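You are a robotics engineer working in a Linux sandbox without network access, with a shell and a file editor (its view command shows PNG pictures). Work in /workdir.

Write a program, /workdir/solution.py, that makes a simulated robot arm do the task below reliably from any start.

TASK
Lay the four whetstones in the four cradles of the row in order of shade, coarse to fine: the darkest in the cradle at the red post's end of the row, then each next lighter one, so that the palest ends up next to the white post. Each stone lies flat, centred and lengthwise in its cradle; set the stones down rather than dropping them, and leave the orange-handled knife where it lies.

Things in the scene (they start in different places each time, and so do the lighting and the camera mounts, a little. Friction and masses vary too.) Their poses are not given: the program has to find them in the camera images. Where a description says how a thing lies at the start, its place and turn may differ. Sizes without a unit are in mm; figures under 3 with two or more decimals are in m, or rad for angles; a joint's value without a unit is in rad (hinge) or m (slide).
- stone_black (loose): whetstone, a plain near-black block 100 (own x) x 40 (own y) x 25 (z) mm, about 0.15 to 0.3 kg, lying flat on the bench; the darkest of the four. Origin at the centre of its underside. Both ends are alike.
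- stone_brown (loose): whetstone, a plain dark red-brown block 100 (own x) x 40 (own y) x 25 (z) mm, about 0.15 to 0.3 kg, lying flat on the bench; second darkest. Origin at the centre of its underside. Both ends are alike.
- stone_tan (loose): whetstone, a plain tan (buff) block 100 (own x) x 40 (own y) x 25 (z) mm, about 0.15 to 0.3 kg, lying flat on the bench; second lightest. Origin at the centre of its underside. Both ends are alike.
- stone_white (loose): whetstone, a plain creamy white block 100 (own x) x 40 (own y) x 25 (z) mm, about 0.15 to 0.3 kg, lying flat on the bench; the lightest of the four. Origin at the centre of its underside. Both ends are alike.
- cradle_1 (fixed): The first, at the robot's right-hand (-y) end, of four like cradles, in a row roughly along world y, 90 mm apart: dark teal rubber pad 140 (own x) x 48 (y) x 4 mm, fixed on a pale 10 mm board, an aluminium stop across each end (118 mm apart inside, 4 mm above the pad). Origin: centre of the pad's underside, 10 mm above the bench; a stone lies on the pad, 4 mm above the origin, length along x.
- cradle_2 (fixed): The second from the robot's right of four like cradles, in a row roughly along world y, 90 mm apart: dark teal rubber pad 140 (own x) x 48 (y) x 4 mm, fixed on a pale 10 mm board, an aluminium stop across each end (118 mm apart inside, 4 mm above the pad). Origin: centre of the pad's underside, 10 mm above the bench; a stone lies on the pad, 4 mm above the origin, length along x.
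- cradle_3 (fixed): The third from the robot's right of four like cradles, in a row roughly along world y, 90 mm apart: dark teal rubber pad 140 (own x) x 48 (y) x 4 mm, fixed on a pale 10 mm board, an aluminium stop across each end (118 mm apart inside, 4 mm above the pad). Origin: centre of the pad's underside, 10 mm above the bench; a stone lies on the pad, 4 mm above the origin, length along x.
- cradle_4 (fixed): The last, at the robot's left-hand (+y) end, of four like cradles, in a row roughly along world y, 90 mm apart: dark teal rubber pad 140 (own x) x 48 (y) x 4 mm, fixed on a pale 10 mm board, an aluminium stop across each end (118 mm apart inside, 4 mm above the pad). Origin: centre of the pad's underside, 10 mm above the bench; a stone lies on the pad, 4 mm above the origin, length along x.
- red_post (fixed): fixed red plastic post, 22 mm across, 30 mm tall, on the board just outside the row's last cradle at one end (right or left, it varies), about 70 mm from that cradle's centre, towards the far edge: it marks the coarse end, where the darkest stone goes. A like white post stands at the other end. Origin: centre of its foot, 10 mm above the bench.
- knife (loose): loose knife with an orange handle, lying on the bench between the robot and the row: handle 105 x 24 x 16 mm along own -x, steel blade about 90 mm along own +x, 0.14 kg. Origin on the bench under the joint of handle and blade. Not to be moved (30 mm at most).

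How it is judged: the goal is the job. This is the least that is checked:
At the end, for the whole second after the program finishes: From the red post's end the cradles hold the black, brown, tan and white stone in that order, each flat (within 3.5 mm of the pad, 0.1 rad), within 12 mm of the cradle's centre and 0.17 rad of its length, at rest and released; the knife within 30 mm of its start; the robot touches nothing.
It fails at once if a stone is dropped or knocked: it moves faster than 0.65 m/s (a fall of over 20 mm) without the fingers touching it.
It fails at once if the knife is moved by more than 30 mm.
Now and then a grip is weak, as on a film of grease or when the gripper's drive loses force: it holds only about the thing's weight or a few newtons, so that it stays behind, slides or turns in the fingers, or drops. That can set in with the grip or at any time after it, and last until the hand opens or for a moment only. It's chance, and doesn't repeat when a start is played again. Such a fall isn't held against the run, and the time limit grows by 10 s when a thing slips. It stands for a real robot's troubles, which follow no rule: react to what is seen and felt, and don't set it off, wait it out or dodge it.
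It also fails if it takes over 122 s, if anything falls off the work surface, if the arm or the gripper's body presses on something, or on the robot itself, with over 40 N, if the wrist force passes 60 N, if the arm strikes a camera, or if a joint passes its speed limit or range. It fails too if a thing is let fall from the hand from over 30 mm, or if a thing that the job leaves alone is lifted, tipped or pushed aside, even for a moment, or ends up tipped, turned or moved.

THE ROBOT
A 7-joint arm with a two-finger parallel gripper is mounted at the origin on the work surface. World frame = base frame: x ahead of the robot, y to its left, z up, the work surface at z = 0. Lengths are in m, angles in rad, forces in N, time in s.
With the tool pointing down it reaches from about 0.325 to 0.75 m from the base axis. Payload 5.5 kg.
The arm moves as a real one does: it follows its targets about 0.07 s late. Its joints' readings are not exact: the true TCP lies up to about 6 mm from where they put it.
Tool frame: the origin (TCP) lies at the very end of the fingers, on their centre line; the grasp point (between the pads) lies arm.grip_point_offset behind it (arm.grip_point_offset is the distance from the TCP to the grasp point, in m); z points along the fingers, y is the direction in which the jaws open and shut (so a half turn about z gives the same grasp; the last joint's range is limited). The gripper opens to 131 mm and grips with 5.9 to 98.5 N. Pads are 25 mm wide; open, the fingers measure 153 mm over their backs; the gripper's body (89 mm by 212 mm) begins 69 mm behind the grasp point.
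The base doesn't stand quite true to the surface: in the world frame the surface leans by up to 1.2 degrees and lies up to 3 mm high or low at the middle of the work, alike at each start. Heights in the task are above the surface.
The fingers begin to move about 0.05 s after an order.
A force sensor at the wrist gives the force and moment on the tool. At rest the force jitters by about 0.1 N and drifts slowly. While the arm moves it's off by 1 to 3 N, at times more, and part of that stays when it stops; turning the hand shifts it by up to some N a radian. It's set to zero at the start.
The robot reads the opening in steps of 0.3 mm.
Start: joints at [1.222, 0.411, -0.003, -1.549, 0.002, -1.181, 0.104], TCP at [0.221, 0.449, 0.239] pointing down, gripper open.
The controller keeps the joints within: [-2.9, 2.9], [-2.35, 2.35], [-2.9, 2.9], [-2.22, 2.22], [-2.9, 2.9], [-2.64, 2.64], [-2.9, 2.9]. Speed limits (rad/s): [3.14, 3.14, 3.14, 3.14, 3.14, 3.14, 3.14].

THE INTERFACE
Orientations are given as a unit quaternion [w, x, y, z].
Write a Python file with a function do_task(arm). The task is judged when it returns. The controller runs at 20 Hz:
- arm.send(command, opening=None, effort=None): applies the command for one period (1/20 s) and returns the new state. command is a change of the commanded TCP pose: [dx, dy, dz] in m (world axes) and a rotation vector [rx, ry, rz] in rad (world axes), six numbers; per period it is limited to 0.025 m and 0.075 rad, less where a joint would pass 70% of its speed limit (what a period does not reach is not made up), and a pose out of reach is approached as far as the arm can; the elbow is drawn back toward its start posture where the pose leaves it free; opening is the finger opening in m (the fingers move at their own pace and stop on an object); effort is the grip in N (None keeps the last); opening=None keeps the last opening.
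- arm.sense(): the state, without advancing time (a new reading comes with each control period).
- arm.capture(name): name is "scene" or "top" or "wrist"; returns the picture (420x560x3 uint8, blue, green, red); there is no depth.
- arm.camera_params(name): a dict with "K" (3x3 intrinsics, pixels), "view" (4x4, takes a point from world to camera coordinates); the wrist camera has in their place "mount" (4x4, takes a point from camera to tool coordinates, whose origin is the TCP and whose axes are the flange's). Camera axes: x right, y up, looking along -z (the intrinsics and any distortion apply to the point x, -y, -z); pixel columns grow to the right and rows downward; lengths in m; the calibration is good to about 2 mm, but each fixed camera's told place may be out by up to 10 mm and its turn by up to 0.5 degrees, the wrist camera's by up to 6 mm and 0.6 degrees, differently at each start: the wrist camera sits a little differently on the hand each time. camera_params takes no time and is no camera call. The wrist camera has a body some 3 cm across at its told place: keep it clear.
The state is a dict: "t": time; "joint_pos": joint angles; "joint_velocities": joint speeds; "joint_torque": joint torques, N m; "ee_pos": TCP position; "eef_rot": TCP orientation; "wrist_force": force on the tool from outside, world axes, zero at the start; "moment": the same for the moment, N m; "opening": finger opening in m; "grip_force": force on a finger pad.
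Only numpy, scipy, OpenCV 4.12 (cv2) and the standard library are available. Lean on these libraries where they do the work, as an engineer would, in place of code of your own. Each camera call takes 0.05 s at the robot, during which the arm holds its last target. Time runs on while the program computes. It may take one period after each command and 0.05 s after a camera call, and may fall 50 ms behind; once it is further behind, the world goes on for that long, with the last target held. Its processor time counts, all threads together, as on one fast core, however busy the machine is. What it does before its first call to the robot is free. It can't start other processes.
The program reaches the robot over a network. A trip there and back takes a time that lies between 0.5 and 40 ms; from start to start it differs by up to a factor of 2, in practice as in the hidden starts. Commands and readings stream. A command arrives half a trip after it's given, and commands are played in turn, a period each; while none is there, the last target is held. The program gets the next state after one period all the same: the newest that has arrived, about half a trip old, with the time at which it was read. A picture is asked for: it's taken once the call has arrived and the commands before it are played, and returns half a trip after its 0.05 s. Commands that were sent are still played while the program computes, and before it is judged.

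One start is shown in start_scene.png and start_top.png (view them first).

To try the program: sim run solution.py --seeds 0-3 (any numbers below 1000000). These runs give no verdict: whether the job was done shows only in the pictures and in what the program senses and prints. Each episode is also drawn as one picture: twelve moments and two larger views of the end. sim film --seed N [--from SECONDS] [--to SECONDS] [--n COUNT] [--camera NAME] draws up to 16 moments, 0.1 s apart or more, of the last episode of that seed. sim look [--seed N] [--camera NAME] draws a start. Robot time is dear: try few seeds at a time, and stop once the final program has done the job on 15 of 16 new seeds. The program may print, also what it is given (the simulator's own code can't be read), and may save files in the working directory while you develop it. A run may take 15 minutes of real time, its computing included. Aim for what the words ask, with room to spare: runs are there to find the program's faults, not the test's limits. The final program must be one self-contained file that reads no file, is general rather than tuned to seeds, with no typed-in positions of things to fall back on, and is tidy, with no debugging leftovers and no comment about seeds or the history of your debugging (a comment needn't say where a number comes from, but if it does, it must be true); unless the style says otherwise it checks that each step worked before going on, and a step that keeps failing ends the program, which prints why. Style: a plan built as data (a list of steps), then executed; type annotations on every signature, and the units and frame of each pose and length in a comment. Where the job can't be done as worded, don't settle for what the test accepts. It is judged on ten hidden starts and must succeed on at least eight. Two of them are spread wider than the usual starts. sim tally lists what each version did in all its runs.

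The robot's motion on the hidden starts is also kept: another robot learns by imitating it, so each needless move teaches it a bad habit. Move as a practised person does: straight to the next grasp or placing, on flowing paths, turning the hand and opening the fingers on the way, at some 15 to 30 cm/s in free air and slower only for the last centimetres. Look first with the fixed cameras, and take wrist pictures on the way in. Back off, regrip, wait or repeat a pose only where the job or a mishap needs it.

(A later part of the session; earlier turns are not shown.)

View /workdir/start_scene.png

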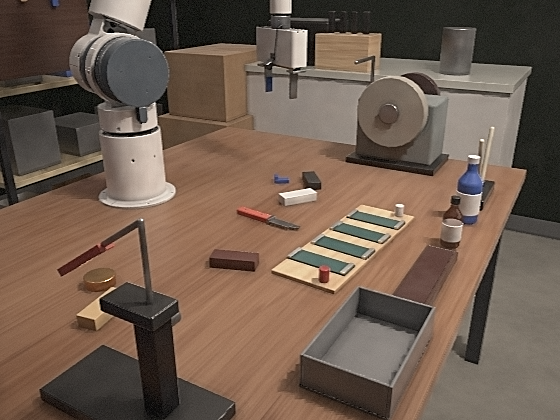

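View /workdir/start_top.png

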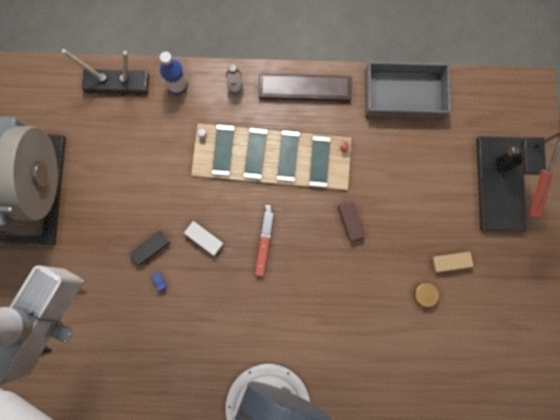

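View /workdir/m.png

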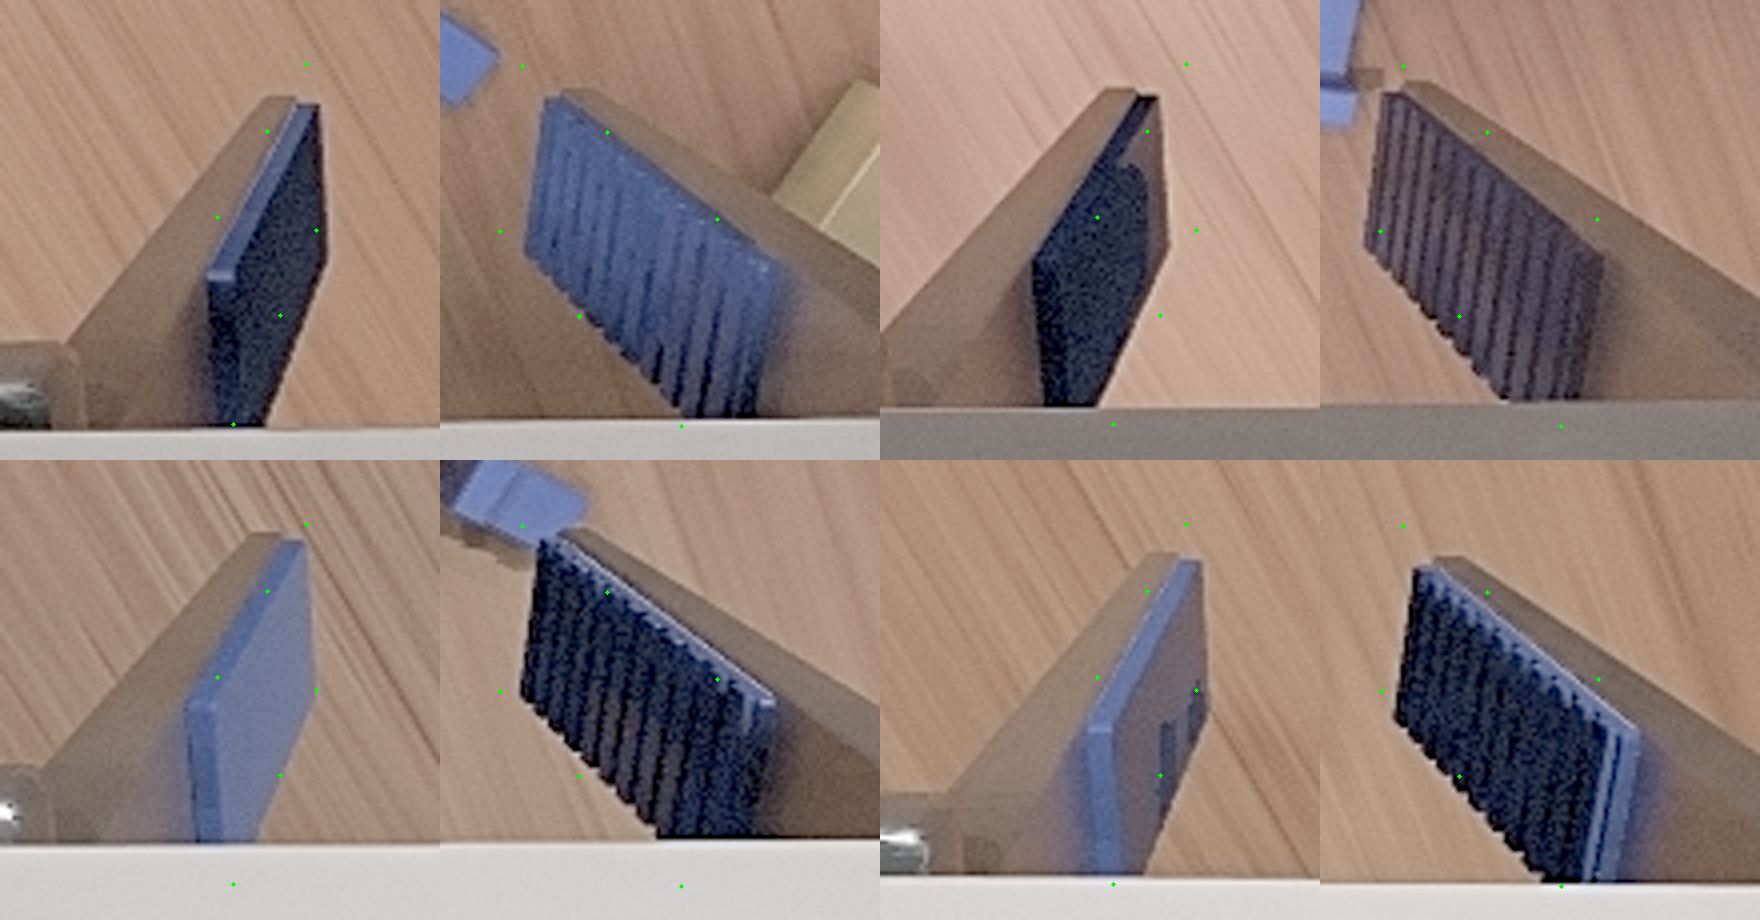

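```bash
cd /workdir; cat > src/c_fit.py <<'E'

# ---------------------------------------------------------------- measuring poses

@dataclass
class Shape:
    """What a camera sees of a thing (m, the thing's own frame)."""
    edges: Array  # (n, 2, 3): end points
    plain: Array  # (m, 3): points that all have the same colour


@dataclass
class Fit:
    """A measured pose."""
    pose: Array
    score: float  # edge contrast less unevenness of the face; compares fits in one view
    support: float  # share of the edges in sight that were found where the pose puts them


def ring(half_x: float, half_y: float, height: float) -> Array:
    """Points (m) along the border of a level oblong."""
    return np.array([(x * half_x, y * half_y, height) for x in np.linspace(-1, 1, 7) for y in (-1, 0, 1)
                     if y or abs(x) == 1])


def stone_shape(eye: Array) -> Shape:
    """A stone seen from `eye` (m, stone frame)."""
    facing = (np.abs(eye) - STONE_HALF) / np.linalg.norm(eye)
    edges = []
    for along in range(3):
        a, b = (along + 1) % 3, (along + 2) % 3
        for signs in itertools.product((-1, 1), repeat=2):
            if any(facing[axis] > 0.09 and sign * eye[axis] > 0 for axis, sign in zip((a, b), signs)):
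                ends = np.tile(STONE_HALF, (2, 1))
                ends[:, [a, b]] *= signs
                ends[0, along] *= -1
                edges.append(ends)
    up = 1 + int(np.argmax(facing[1:]))
    plain = ring(STONE_HALF[0] - 0.004, STONE_HALF[3 - up] - 0.004, np.sign(eye[up]) * STONE_HALF[up])
    return Shape(np.array(edges), plain if up == 2 else plain[:, [0, 2, 1]])


def cradle_shape(eye: Array) -> Shape:
    """A cradle seen from `eye` (m, cradle frame)."""
    x, y = PAD_HALF
    edges = []
    for sign in (-1, 1):
        side = -PAD_THICKNESS if sign * eye[1] > y else 0.0
        edges.append([(-x, sign * y, side), (x, sign * y, side)])
        for at in (x, x + STOP_WIDTH):
            edges.append([(sign * at, -y, STOP_HEIGHT), (sign * at, y, STOP_HEIGHT)])
    return Shape(np.array(edges), ring(x - 0.005, y - 0.004, 0.0))


def finger_shape(opening: float) -> Shape:
    """The rubber pads of both fingers, in the tool frame, as the wrist camera sees them."""
    x, length, thickness = FINGER_HALF_WIDTH, 0.030, 0.003
    edges, plain = [], []
    for sign in (-1, 1):
        face, back = sign * opening / 2, sign * (opening / 2 + thickness)
        edges += [[(-x, face, 0), (x, face, 0)], [(-x, face, 0), (-x, face, -length * 0.7)],
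                  [(x, back, 0), (x, back, -length)]]
    return Shape(np.array(edges), np.zeros((1, 3)))


def edge_points(view: View, shape: Shape, pose: Array, spacing: float) -> tuple[Array, Array, Array]:
    """Points about `spacing` (m) apart on the edges (own frame), their normals in the picture and their edge numbers."""
    points, normals, numbers = [], [], []
    for number, (ends, (a, b)) in enumerate(zip(shape.edges, view.pixels(transform(pose, shape.edges)))):
        length = np.linalg.norm(b - a)
        if length > 12:
            count = max(2, round(np.linalg.norm(ends[1] - ends[0]) / spacing))
            points += list(ends[0] + np.outer((np.arange(count) + 0.5) / count, ends[1] - ends[0]))
            normals += [np.array([a[1] - b[1], b[0] - a[0]]) / length] * count
            numbers += [number] * count
    return np.array(points), np.array(normals), np.array(numbers)


def match_scores(view: View, colour: Array, shape: Shape, pose: Array, changes: Array, gap: float) -> Array:
    """Score of the pose under each of the changes; colours are compared `gap` pixels to either side of the edges."""
    points, normals, numbers = edge_points(view, shape, pose, 0.010)
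    offsets = np.vstack([points, shape.plain]) @ pose[:3, :3].T
    turned = offsets @ Rotation.from_rotvec(changes[:, 3:]).as_matrix().transpose(0, 2, 1)
    pixels = view.pixels(turned + (pose[:3, 3] + changes[:, None, :3])).astype(np.float32)
    clear = sample(view.clear, pixels)[..., None]
    count = len(points)
    across = (gap * normals).astype(np.float32)
    step = (sample(colour, pixels[:, :count] + across) - sample(colour, pixels[:, :count] - across)) * clear[:, :count]
    members = (numbers == np.unique(numbers)[:, None]).astype(np.float32)
    seen = (members @ clear[:, :count])[..., 0]
    contrast = np.linalg.norm(members @ step, axis=2) / (seen + 1e-3)
    weight = np.sqrt(seen)
    outline = (weight * np.tanh(contrast / 0.3)).sum(axis=1) / (weight.sum(axis=1) + 2)
    face, face_clear = sample(colour, pixels[:, count:]), clear[:, count:]
    share = face_clear / (face_clear.sum(axis=1, keepdims=True) + 1e-3)
    uneven = (np.abs(face - (face * share).sum(axis=1, keepdims=True)) * share).sum(axis=(1, 2))
    return outline - uneven


def search_pose(view: View, shape_from: Callable[[Array], Shape], guess: Array, spread: Array, tries: int) -> tuple[Array, float]:
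    """Best (pose, score) of a random search that narrows from `spread` (m, rad) about the guess."""
    random = np.random.default_rng(0)
    best = np.zeros((1, 6))
    for blur, scale, count in ((2.5, 1.0, tries), (2.0, 0.35, tries // 3), (1.4, 0.15, tries // 3), (1.0, 0.06, tries // 4)):
        colour = cv2.GaussianBlur(view.colour, (0, 0), blur)
        shape = shape_from(transform(np.linalg.inv(displaced(guess, best[0])), view.camera[:3, 3]))
        changes = best[random.integers(len(best), size=count)] + scale * spread * random.standard_normal((count, 6))
        changes = np.vstack([best, changes])
        scores = match_scores(view, colour, shape, guess, changes, blur + 0.7)
        ranking = np.argsort(0.004 * ((changes / spread) ** 2).sum(axis=1) - scores)
        best = changes[ranking[:8]]
    return displaced(guess, best[0]), float(scores[ranking[0]])


def polish_pose(view: View, shape_from: Callable[[Array], Shape], guess: Array, pose: Array, spread: Array) -> tuple[Array, float]:
    """(pose, support) after pulling the edges onto the nearest colour steps, to a fraction of a pixel."""
    support = 0.0
    for reach in (4, 3, 2):
        shape = shape_from(transform(np.linalg.inv(pose), view.camera[:3, 3]))
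        points, normals, _ = edge_points(view, shape, pose, 0.005)
        pixels = view.pixels(transform(pose, points))
        offsets = np.arange(-reach - 1.5, reach + 1.6, 0.5)
        lines = pixels[:, None] + offsets[:, None] * normals[:, None]
        along = (normals[:, ::-1] * [1, -1])[:, None]
        profile = np.mean([sample(view.colour, lines + shift * along) for shift in (-2, -1, 0, 1, 2)], axis=0)
        step = np.linalg.norm(profile[:, 4:] - profile[:, :-4], axis=2)
        offsets = offsets[2:-2]
        peak = 1 + np.argmax((step * np.exp(-0.5 * (offsets / reach) ** 2))[:, 1:-1], axis=1)
        left, top, right = (step[np.arange(len(peak)), peak + side] for side in (-1, 0, 1))
        found = offsets[peak] + 0.25 * np.clip((right - left) / np.maximum(2 * top - left - right, 1e-6), -2, 2)
        in_sight = sample(view.clear, lines).min(axis=1) > 0.99
        weight = in_sight * np.clip((top - 0.04) / 0.12, 0, 1)
        targets = (pixels * normals).sum(axis=1) + found

        def misses(change: Array) -> Array:
            """Distance (pixels) of each edge point from its colour step."""
            return (view.pixels(transform(displaced(guess, change), points)) * normals).sum(axis=1) - targets

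        def residuals(scaled: Array) -> Array:
            """Robustly weighted misses, and the distance from the guess in spreads."""
            miss = misses(scaled * spread)
            return np.r_[weight * np.sign(miss) * np.sqrt(np.log1p((miss / 0.7) ** 2)), scaled]

        change = least_squares(residuals, difference(pose, guess) / spread, method="lm", xtol=1e-3, ftol=1e-3).x * spread
        pose = displaced(guess, change)
        support = float((weight * (np.abs(misses(change)) < 1.2)).sum() / max(in_sight.sum(), 15))
    return pose, support


def fit_pose(view: View, shape_from: Callable[[Array], Shape], guess: Array, spread: Any, tries: int = 1200) -> Fit:
    """Measure a pose that is known to about `spread` (three lengths in m, three angles in rad)."""
    spread = np.array(spread, float)
    pose, score = search_pose(view, shape_from, guess, spread, tries)
    pose, support = polish_pose(view, shape_from, guess, pose, spread)
    return Fit(pose, score, support)

E
sed -i 's/^PAD_LEVEL/STOP_WIDTH = 0.010\nPAD_LEVEL/' src/a_base.py
cat > lib.py <<'E'
import pickle,glob,time,sys
exec(''.join(open(f).read() for f in sorted(glob.glob('src/*.py'))))
np.set_printoptions(precision=1,suppress=True,linewidth=220)
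cv2.setNumThreads(1)
def P(s):
    T=np.eye(4);T[:3,:3]=Rotation.from_quat(np.roll(s['eef_rot'],-1)).as_matrix();T[:3,3]=s['ee_pos'];return T
def draw(im,v,sf,pose,col=(0,255,0),k=1):
    sh=sf(transform(np.linalg.inv(pose),v.camera[:3,3]))
    for a,b in ((v.pixels(transform(pose,sh.edges))+.5)*k-.5)*16: cv2.line(im,tuple(a.astype(int)),tuple(b.astype(int)),col,1,cv2.LINE_AA,4)
U=np.array([1000,1000,1000,57.3,57.3,57.3])
E
cat > t6.py <<'E'
from lib import *
Ds=[pickle.load(open(f,'rb')) for f in sorted(glob.glob('d/p_*'))]
O=[]
for D in Ds:
    im=D['wrist']; v=make_view(im,D['wrist_p']['K'],D['wrist_p']['mount']); t=time.time()
    sf=lambda e:finger_shape(.131)
    f=fit_pose(v,sf,np.eye(4),[.004,.004,.004,.002,.005,.005]); print(difference(f.pose,np.eye(4))*U,round(f.score,2),round(f.support,2),time.time()-t)
    im=cv2.resize(im,None,fx=2,fy=2); draw(im,v,sf,f.pose,k=2); O.append(im[460:700,300:1100])
cv2.imwrite('m.png',np.vstack([np.hstack(O[i:i+2]) for i in range(0,10,2)]))
for f in sorted(glob.glob('d/w_*')):
    D=pickle.load(open(f,'rb'))
    for l in D['L'][1:-2:2]:
        v=make_view(l['im'],l['p']['K'],l['p']['mount']);sf=lambda e:finger_shape(l['a']['opening'])
        f=fit_pose(v,sf,np.eye(4),[.004,.004,.004,.002,.005,.005]); print(l['a']['opening'],difference(f.pose,np.eye(4))*U,round(f.score,2),round(f.support,2))
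E
python3 t6.py
```

View /workdir/m.png

```text
[-3.7  2.1 -3.   0.  -0.  -0.2] 0.8 0.8 0.018306493759155273
[-3.2 -3.4 -2.3  0.   0.  -0.3] 0.79 0.73 0.016130924224853516
[-0.1  0.7 -3.8  0.   0.  -0.1] 0.79 0.87 0.015918493270874023
[-4.8  1.8 -0.9 -0.   0.   0.1] 0.8 0.73 0.01623225212097168
[ 0.5  0.7  3.1  0.  -0.  -0.2] 0.8 0.77 0.015851497650146484
[ 3.4  2.1  0.8 -0.   0.   0.2] 0.8 0.73 0.016214609146118164
[-1.2 -0.8 -3.2 -0.  -0.   0. ] 0.8 0.67 0.017476558685302734
[-1.   2.3 -5.8  0.  -0.  -0.1] 0.81 0.83 0.016196012496948242
[-2.5 -1.2 -3.1 -0.  -0.   0.4] 0.8 0.73 0.016524076461791992
[-0.3  3.3 -3.  -0.   0.1  0.1] 0.78 0.77 0.015907764434814453
0.131054 [-0.1  0.7 -3.7  0.   0.  -0.1] 0.79 0.87
0.060088 [-0.9  0.8 -3.   0.  -0.   0.1] 0.81 0.87
0.060088 [-1.   0.8 -3.3  0.  -0.   0.1] 0.81 0.87
0.060088 [-0.9  0.8 -3.4  0.  -0.   0.1] 0.81 0.87
0.060088 [-0.8  0.8 -3.4  0.  -0.   0.1] 0.81 0.87
0.11991700000000001 [-0.6  0.7 -4.   0.  -0.  -0.3] 0.8 0.73
0.11991700000000001 [-0.5  0.6 -4.   0.  -0.  -0.3] 0.8 0.77
0.039886 [-1.3  1.4 -1.4 -0.  -0.  -0.4] 0.79 0.77
0.131054 [ 0.5  0.7  3.2  0.   0.  -0.2] 0.79 0.77
0.060088 [ 0.1  0.8  3.9  0.  -0.  -0. ] 0.79 0.87
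0.060088 [-0.1  0.7  3.2  0.  -0.  -0.1] 0.79 0.87
0.060088 [ 0.4  0.6  3.2  0.  -0.   0. ] 0.79 0.63
0.060088 [ 0.2  0.7  3.7  0.  -0.  -0.1] 0.8 0.87
0.11991700000000001 [ 0.6  0.8  3.5  0.  -0.  -0.1] 0.75 0.87
0.11991700000000001 [ 0.6  0.7  3.2  0.  -0.  -0.2] 0.78 0.87
0.039886 [-0.   1.   4.1 -0.   0.  -0.3] 0.78 0.63
```

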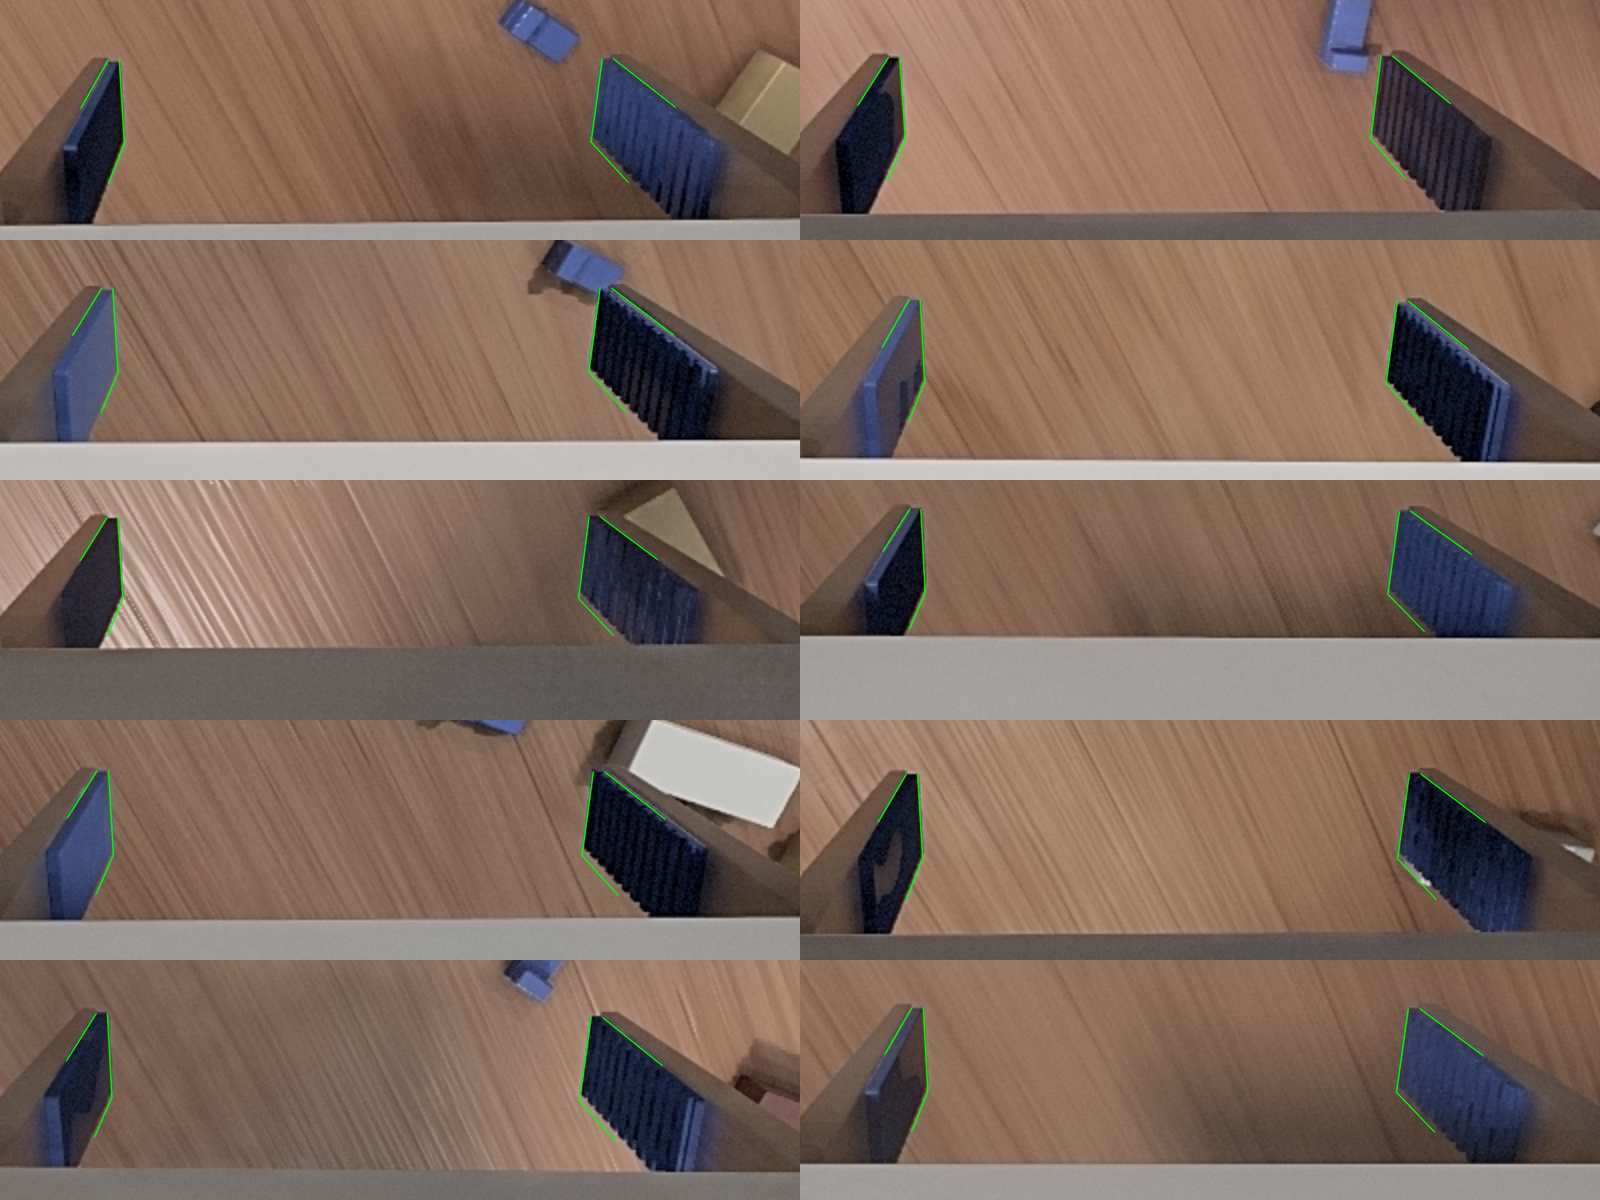

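```bash
cd /workdir; python3 - <<'E'
s=open('src/c_fit.py').read()
s=s.replace("x, length, thickness = FINGER_HALF_WIDTH, 0.030, 0.003","inset, length, thickness = 0.001, 0.030, 0.003  # the rubber stops short of the finger's edges\n    x = FINGER_HALF_WIDTH - inset")
s=s.replace("[[(-x, face, 0), (x, face, 0)], [(-x, face, 0), (-x, face, -length * 0.7)],","[[(-x, face, -inset), (x, face, -inset)], [(-x, face, -inset), (-x, face, -length * 0.7)],").replace("[(x, back, 0), (x, back, -length)]]","[(x, back, -inset), (x, back, -length)]]")
s=s.replace('''def edge_points(''','''def hide_hand(view: View, hand: Array, opening: float) -> None:
    """Mark what the gripper, at this TCP pose and opening (m), hides from the wrist camera."""
    margin = 0.0015
    view.hide(transform(hand, box_corners((0, -0.1, -0.12), (BODY_HALF[0] + margin, 0.1, -BODY_START))))
    for sign in (-1, 1):
        face, x = sign * (opening / 2 - margin), FINGER_HALF_WIDTH + margin
        back = sign * (opening / 2 + FINGER_THICKNESS + margin)
        view.hide(transform(hand, box_corners((-x, face, -BODY_START), (x, back, margin))))
        view.hide(transform(hand, box_corners((0, back, -0.12), (0.025, back + sign * 0.04, -0.07))))


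def edge_points(''')
open('src/c_fit.py','w').write(s)
E
cat > t7.py <<'E'
from lib import *
O=[]
for f in sorted(glob.glob('d/w_*')):
    D=pickle.load(open(f,'rb')); l=D['L'][1]
    v=make_view(l['im'],l['p']['K'],l['p']['mount'])
    F=fit_pose(v,lambda e:finger_shape(.131),np.eye(4),[.004,.004,.004,.002,.005,.005]); M=np.linalg.inv(F.pose)@l['p']['mount']; print('mount',difference(F.pose,np.eye(4))*U,F.support)
    cr=sorted(D['cr'],key=lambda q:q[1,3])[::3]
    for l in D['L'][2:-2]:
        n=l['tag'].split('_')[0]; g,sf=(D['st'][n],stone_shape) if n in D['st'] else (cr[int(n[1])],cradle_shape)
        r=[]
        for k in 'ba':
            t=time.time();v=make_view(l['im'],l['p']['K'],P(l[k])@M); hide_hand(v,P(l[k]),l[k]['opening'])
            F=fit_pose(v,sf,g,[.01,.01,.005,.01,.01,.07]); r+=[difference(F.pose,g)*U]
        print(f"{l['tag']:11}",*r,(F.pose[:3,3]*1000).round(),round(F.score,2),round(F.support,2),round(time.time()-t,3),(l['a']['ee_pos']-l['b']['ee_pos'])*1000, shade_misfit(v,F.pose@make_pose((0,0,.0125))) if sf is stone_shape else '')
        im=l['im'].copy(); im[v.clear==0,1]//=2; draw(im,v,sf,F.pose); O.append(im[60:360,150:480])
cv2.imwrite('m.png',np.vstack([np.hstack(O[i:i+6]) for i in range(0,24,6)]))
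E
python3 t7.py
```

View /workdir/m.png

```text
mount [ 0.5  0.6 -2.8  0.   0.1 -0.1] 0.8666666666666667
brown_move  [-10.1  12.8  -2.4   0.1  -0.1  -0.9] [-3.6  6.8 -7.1  0.1 -0.1 -4.6] [408. 371.   5.] 0.48 0.96 0.025 [ 7.3 -3.3 -5. ] [4.9 0.2 6.5 6.2]
brown       [-8.6 12.  -3.9 -0.4 -0.5 -1.1] [-9.  11.1 -3.9 -0.4 -0.5 -1.1] [402. 375.   9.] 0.55 1.0 0.027 [-0.4 -0.8 -0.1] [5.3 0.8 6.7 6.9]
white_move  [-4.5 15.8 -3.3 -0.6  0.8  3. ] [-5.5 -2.9 -3.1 -0.6  0.8  2. ] [406. 124.   9.] 0.65 0.98 0.026 [  0.2 -18.7   0.2] [3.6 5.9 7.  0.7]
white       [-3.9 12.1 -0.2  0.1  0.2  2.5] [-4.3 13.  -0.5  0.2  0.2  2.6] [407. 140.  12.] 0.71 0.95 0.025 [-0.3  0.8 -0.3] [3.6 5.9 7.  0.7]
tan_move    [-5.1 16.2 -0.4 -0.6  0.6 -1.6] [ 0.9 -1.7  0.9 -0.6  0.5 -0.4] [ 458. -104.   13.] 0.65 0.98 0.029 [  4.3 -18.1   1.3] [6.5 5.8 1.1 6.3]
tan         [-3.  12.7  2.4  0.   0.1 -1.3] [-2.9 13.2  2.2  0.   0.1 -1.2] [454. -89.  15.] 0.72 1.0 0.028 [ 0.2  0.4 -0.2] [6.4 5.7 1.3 6. ]
black_move  [-4.9 17.7  4.4  0.2  0.2 -0.1] [4.9 2.1 3.9 0.1 0.2 0.4] [ 596. -327.   16.] 0.58 0.87 0.03 [  9.2 -15.8  -0.4] [0.6 5.3 7.9 4.8]
black       [-2.6 14.7  2.1 -0.  -0.1  0.1] [-2.3 14.2  2.  -0.1 -0.1  0.3] [ 589. -315.   14.] 0.56 0.89 0.026 [ 0.4 -0.3  0.5] [0.5 5.1 7.6 3.8]
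c0_move     [-5.8 11.7 -1.4  0.1  0.1 -0.8] [-5.  30.1 -2.1  0.   0.1  1. ] [ 621. -104.   12.] 0.74 1.0 0.027 [ 3.3 18.2 -0.8] 
c0          [-5.9 14.5  1.9 -0.   0.1 -0.3] [-6.2 13.9  2.  -0.   0.  -0.3] [ 620. -120.   16.] 0.71 0.89 0.029 [-0.2 -0.5  0.1] 
c1_move     [-8.8 11.6 -8.2 -0.   0.1  0.4] [-8.7 29.5 -6.9 -0.   0.1  0.6] [613. 167.   7.] 0.76 1.0 0.03 [ 0.  17.9  1.1] 
c1          [-8.5 13.1 -4.3 -0.   0.   0.6] [-8.3 13.3 -4.3 -0.   0.   0.6] [614. 151.  10.] 0.7 1.0 0.03 [ 0.2  0.1 -0. ] 
c1_move     [-7.8 13.4 -0.8 -0.  -0.   0.5] [-9.9 12.3 -8.3 -0.   0.1  0.5] [612. 150.   6.] 0.72 1.0 0.03 [-1.9 -1.  -8.1] 
c1          [-8.  13.2 -3.2 -0.   0.1  0.7] [-8.1 12.9 -3.1 -0.   0.1  0.8] [614. 151.  11.] 0.72 1.0 0.03 [-0.1 -0.2 -0.1] 
mount [ 1.4  0.7  4.2  0.   0.  -0.3] 1.0
white_move  [-3.3  6.9 -6.8 -0.6 -0.1  1.2] [ 12.5   1.8 -13.3  -0.5  -0.2   0.5] [537. 370.  -1.] 0.73 1.0 0.029 [15.9 -4.1 -6.8] [2.8 5.5 7.1 1.4]
white       [-0.1  6.8 -6.4 -0.   0.   0.5] [ 0.5  6.9 -6.  -0.   0.   0.5] [525. 375.   6.] 0.71 1.0 0.025 [0.6 0.  0.2] [2.6 5.4 7.  1.6]
tan_move    [ 3.   1.4 -3.7  0.1 -0.3 -0.9] [-3.3  0.5 -3.3  0.  -0.3 -4.5] [376. 257.   9.] 0.51 0.8 0.027 [-4.6 -3.5  0.1] [6.  5.4 1.6 6.1]
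tan         [ 2.2  2.  -3.5  0.5  0.1 -2.1] [ 2.3  1.6 -3.6  0.5  0.1 -2.2] [382. 259.   9.] 0.64 0.79 0.027 [ 0.1 -0.4 -0.1] [6.4 5.6 1.3 6.4]
brown_move  [ 5.9  8.6 -0.6  0.4 -0.7 -3.1] [ 6.6 -9.3  0.4  0.4 -0.8 -2.9] [ 372. -231.   13.] 0.49 0.93 0.028 [  0.1 -17.8   0.9] [4.5 0.5 6.7 6.2]
brown       [ 5.7  6.6 -8.6 -0.7 -0.3 -2.8] [ 6.   6.4 -8.7 -0.7 -0.3 -2.8] [ 372. -215.    4.] 0.41 0.92 0.028 [ 0.3 -0.2 -0.1] [5.  0.4 6.7 6.6]
black_move  [ 5.9  4.4  3.  -0.   0.2  3.3] [13.2  0.7  2.9 -0.   0.2  6.9] [ 498. -360.   15.] 0.62 0.96 0.022 [ 5.2 -6.1 -0.2] [0.1 4.8 7.6 4.3]
black       [ 7.6  3.2  1.   0.  -0.   4.6] [ 7.3  3.1  1.1  0.  -0.   4.5] [ 492. -358.   14.] 0.64 1.0 0.024 [-0.3 -0.1  0.1] [0.2 4.8 7.6 4.4]
c0_move     [ 5.1 -2.3  3.5  0.1  0.1  1.9] [10.9 15.6  2.9  0.1  0.1  0.1] [541. -81.  17.] 0.77 1.0 0.026 [ 3.1 18.6 -0.6] 
c0          [ 6.7  1.9  3.4 -0.   0.   1.5] [ 6.4  1.8  3.1 -0.   0.   1.4] [536. -95.  17.] 0.75 1.0 0.025 [-0.2 -0.2 -0.3] 
c1_move     [ 2.3 -2.6 -2.2  0.1  0.1  3.9] [ 4.9 17.5 -2.3  0.1  0.1  4.1] [574. 190.  12.] 0.74 1.0 0.026 [ 2.9 20.  -0.2] 
c1          [ 3.5  3.6 -1.7 -0.   0.   4. ] [ 3.7  3.8 -1.6 -0.   0.   4.1] [573. 176.  12.] 0.72 1.0 0.027 [0.2 0.1 0.1] 
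c1_move     [ 4.4  3.6  0.9 -0.   0.   4. ] [ 1.6  3.5 -8.2  0.   0.1  4. ] [571. 176.   6.] 0.72 1.0 0.026 [-2.5 -0.  -9.4] 
c1          [ 3.8  3.8 -0.9 -0.   0.   4.2] [ 3.8  3.6 -1.  -0.   0.   4.2] [573. 176.  13.] 0.69 1.0 0.027 [ 0.  -0.2  0. ]
```

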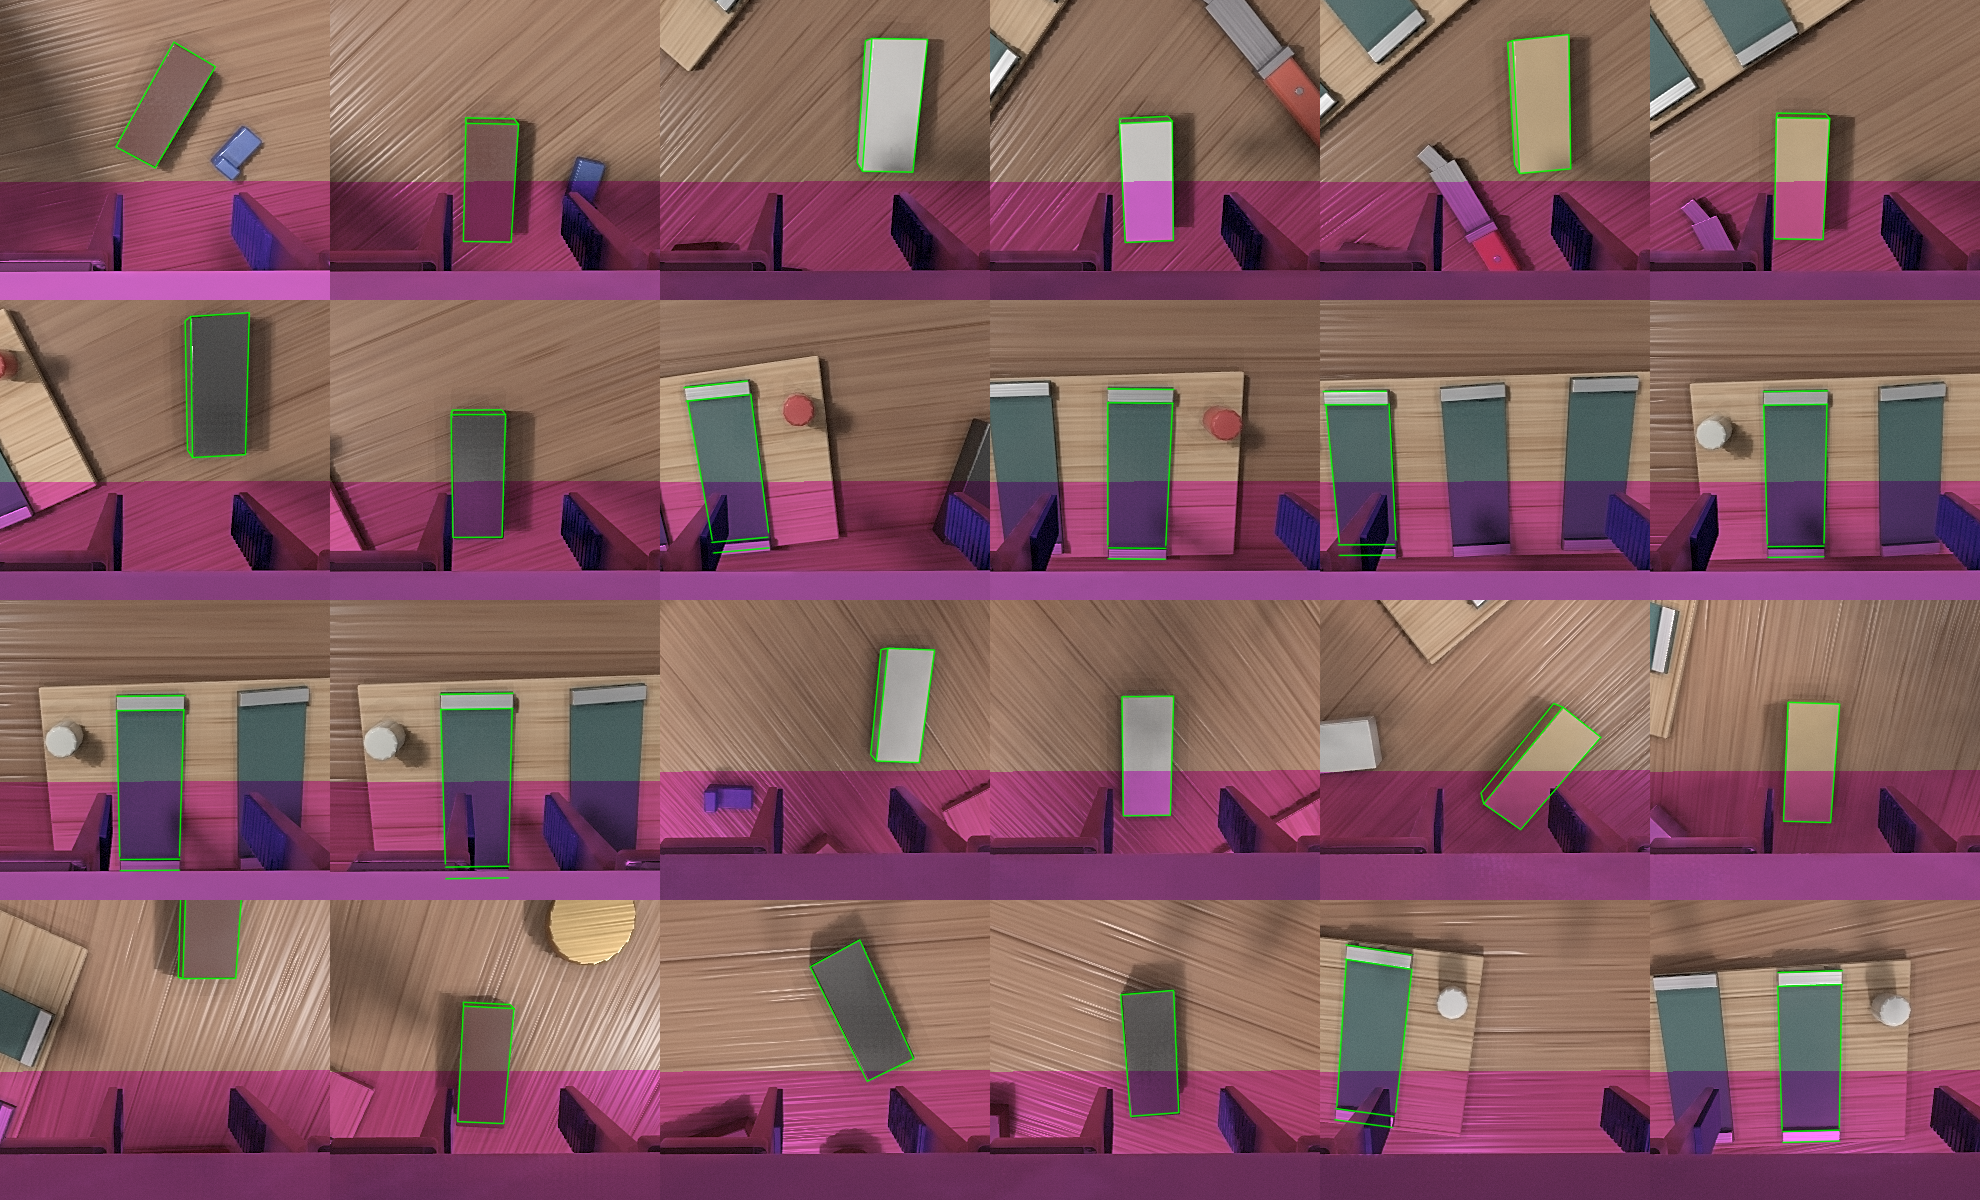

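```bash
cd /workdir; cat > t8.py <<'E'
from lib import *
np.set_printoptions(precision=4)
Ds=[pickle.load(open(f,'rb')) for f in sorted(glob.glob('d/p_*'))]
A=[];B=[]
for D in Ds:
    im=D['wrist']; v=make_view(im,D['wrist_p']['K'],D['wrist_p']['mount'])
    F=fit_pose(v,lambda e:finger_shape(.131),np.eye(4),[.004,.004,.004,.002,.005,.005]); M=np.linalg.inv(F.pose)@D['wrist_p']['mount']
    xs=np.arange(40,555,5); ys=[]
    for x in xs:
        c=v.colour[:,x-2:x+3].mean(1); g=np.linalg.norm(c[2:]-c[:-2],axis=1); k=np.nonzero(g[290:380]>.12)[0].max()+290; k=k-3+np.argmax(g[k-3:k+1]); ys.append(k+1+(g[k+1]-g[k-1])/2/(2*g[k]-g[k-1]-g[k+1]))
    ys=np.array(ys); u=(xs-281)/352.6; r=least_squares(lambda p:np.polyval(p,u)-ys,[0,0,np.median(ys)],loss='cauchy',f_scale=.3).x
    d=M[:3,:3]@np.array([0,-(r[2]-219.5)/352.6,-1]); o=M[:3,3]; s=d[0]/d[2]
    A.append([1,-s]);B.append(o[0]-s*o[2]); print(r,difference(F.pose,np.eye(4))*U,[o[0]+s*(z-o[2]) for z in (-.08,-.1)])
print(np.linalg.lstsq(A,B))
E
python3 t8.py
```

```text
[ -0.5131  -2.9199 341.3641] [-2.9797  2.1799 -1.9251  0.0586  0.0004 -0.3898] [np.float64(0.015018564549644717), np.float64(0.02875891816370338)]
[ -1.1879  -1.3758 336.2588] [-2.2026 -3.4038 -1.2178  0.0382  0.0023 -0.2569] [np.float64(0.015569911436189812), np.float64(0.02893226957894568)]
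[ -0.1466  -1.2146 330.6684] [ 0.1629  0.6028 -2.8189 -0.0182  0.043   0.0467] [np.float64(0.01624497454145475), np.float64(0.029216204375513498)]
[  0.0496   1.9212 339.5679] [-4.4814  1.6467 -0.0548 -0.0463  0.0266  0.3205] [np.float64(0.015605035775579867), np.float64(0.029224999484930736)]
[ -0.662   -2.1776 313.3308] [ 1.4548  0.7099  4.2288  0.0257  0.007  -0.2801] [np.float64(0.017113651395256294), np.float64(0.028815834375854353)]
[ -0.153    1.3185 308.0003] [ 4.4059  2.0849  1.8035 -0.0205  0.0035  0.1949] [np.float64(0.017309499019376992), np.float64(0.028632763461154752)]
[ -0.5664  -1.7074 329.5173] [-0.4021 -0.7703 -2.1168 -0.012  -0.0217 -0.0294] [np.float64(0.01670642677894331), np.float64(0.029561467500344107)]
[ -1.036   -1.1508 336.5727] [-0.0395  2.3361 -4.7259  0.0214  0.012  -0.23  ] [np.float64(0.015663680907361532), np.float64(0.02905415496342615)]
[ -0.1823   2.5744 334.043 ] [-1.5269 -1.1571 -1.9659 -0.0448  0.0057  0.3006] [np.float64(0.01598365400801366), np.float64(0.029184077734019577)]
[ -0.8511   0.2138 331.6451] [ 0.5407  3.2757 -1.9409 -0.0029  0.0259  0.0068] [np.float64(0.014936645283429584), np.float64(0.027971050312061034)]
(array([ 0.0274, -0.0976]), array([0.]), np.int32(2), array([3.7653, 0.1004]))
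```

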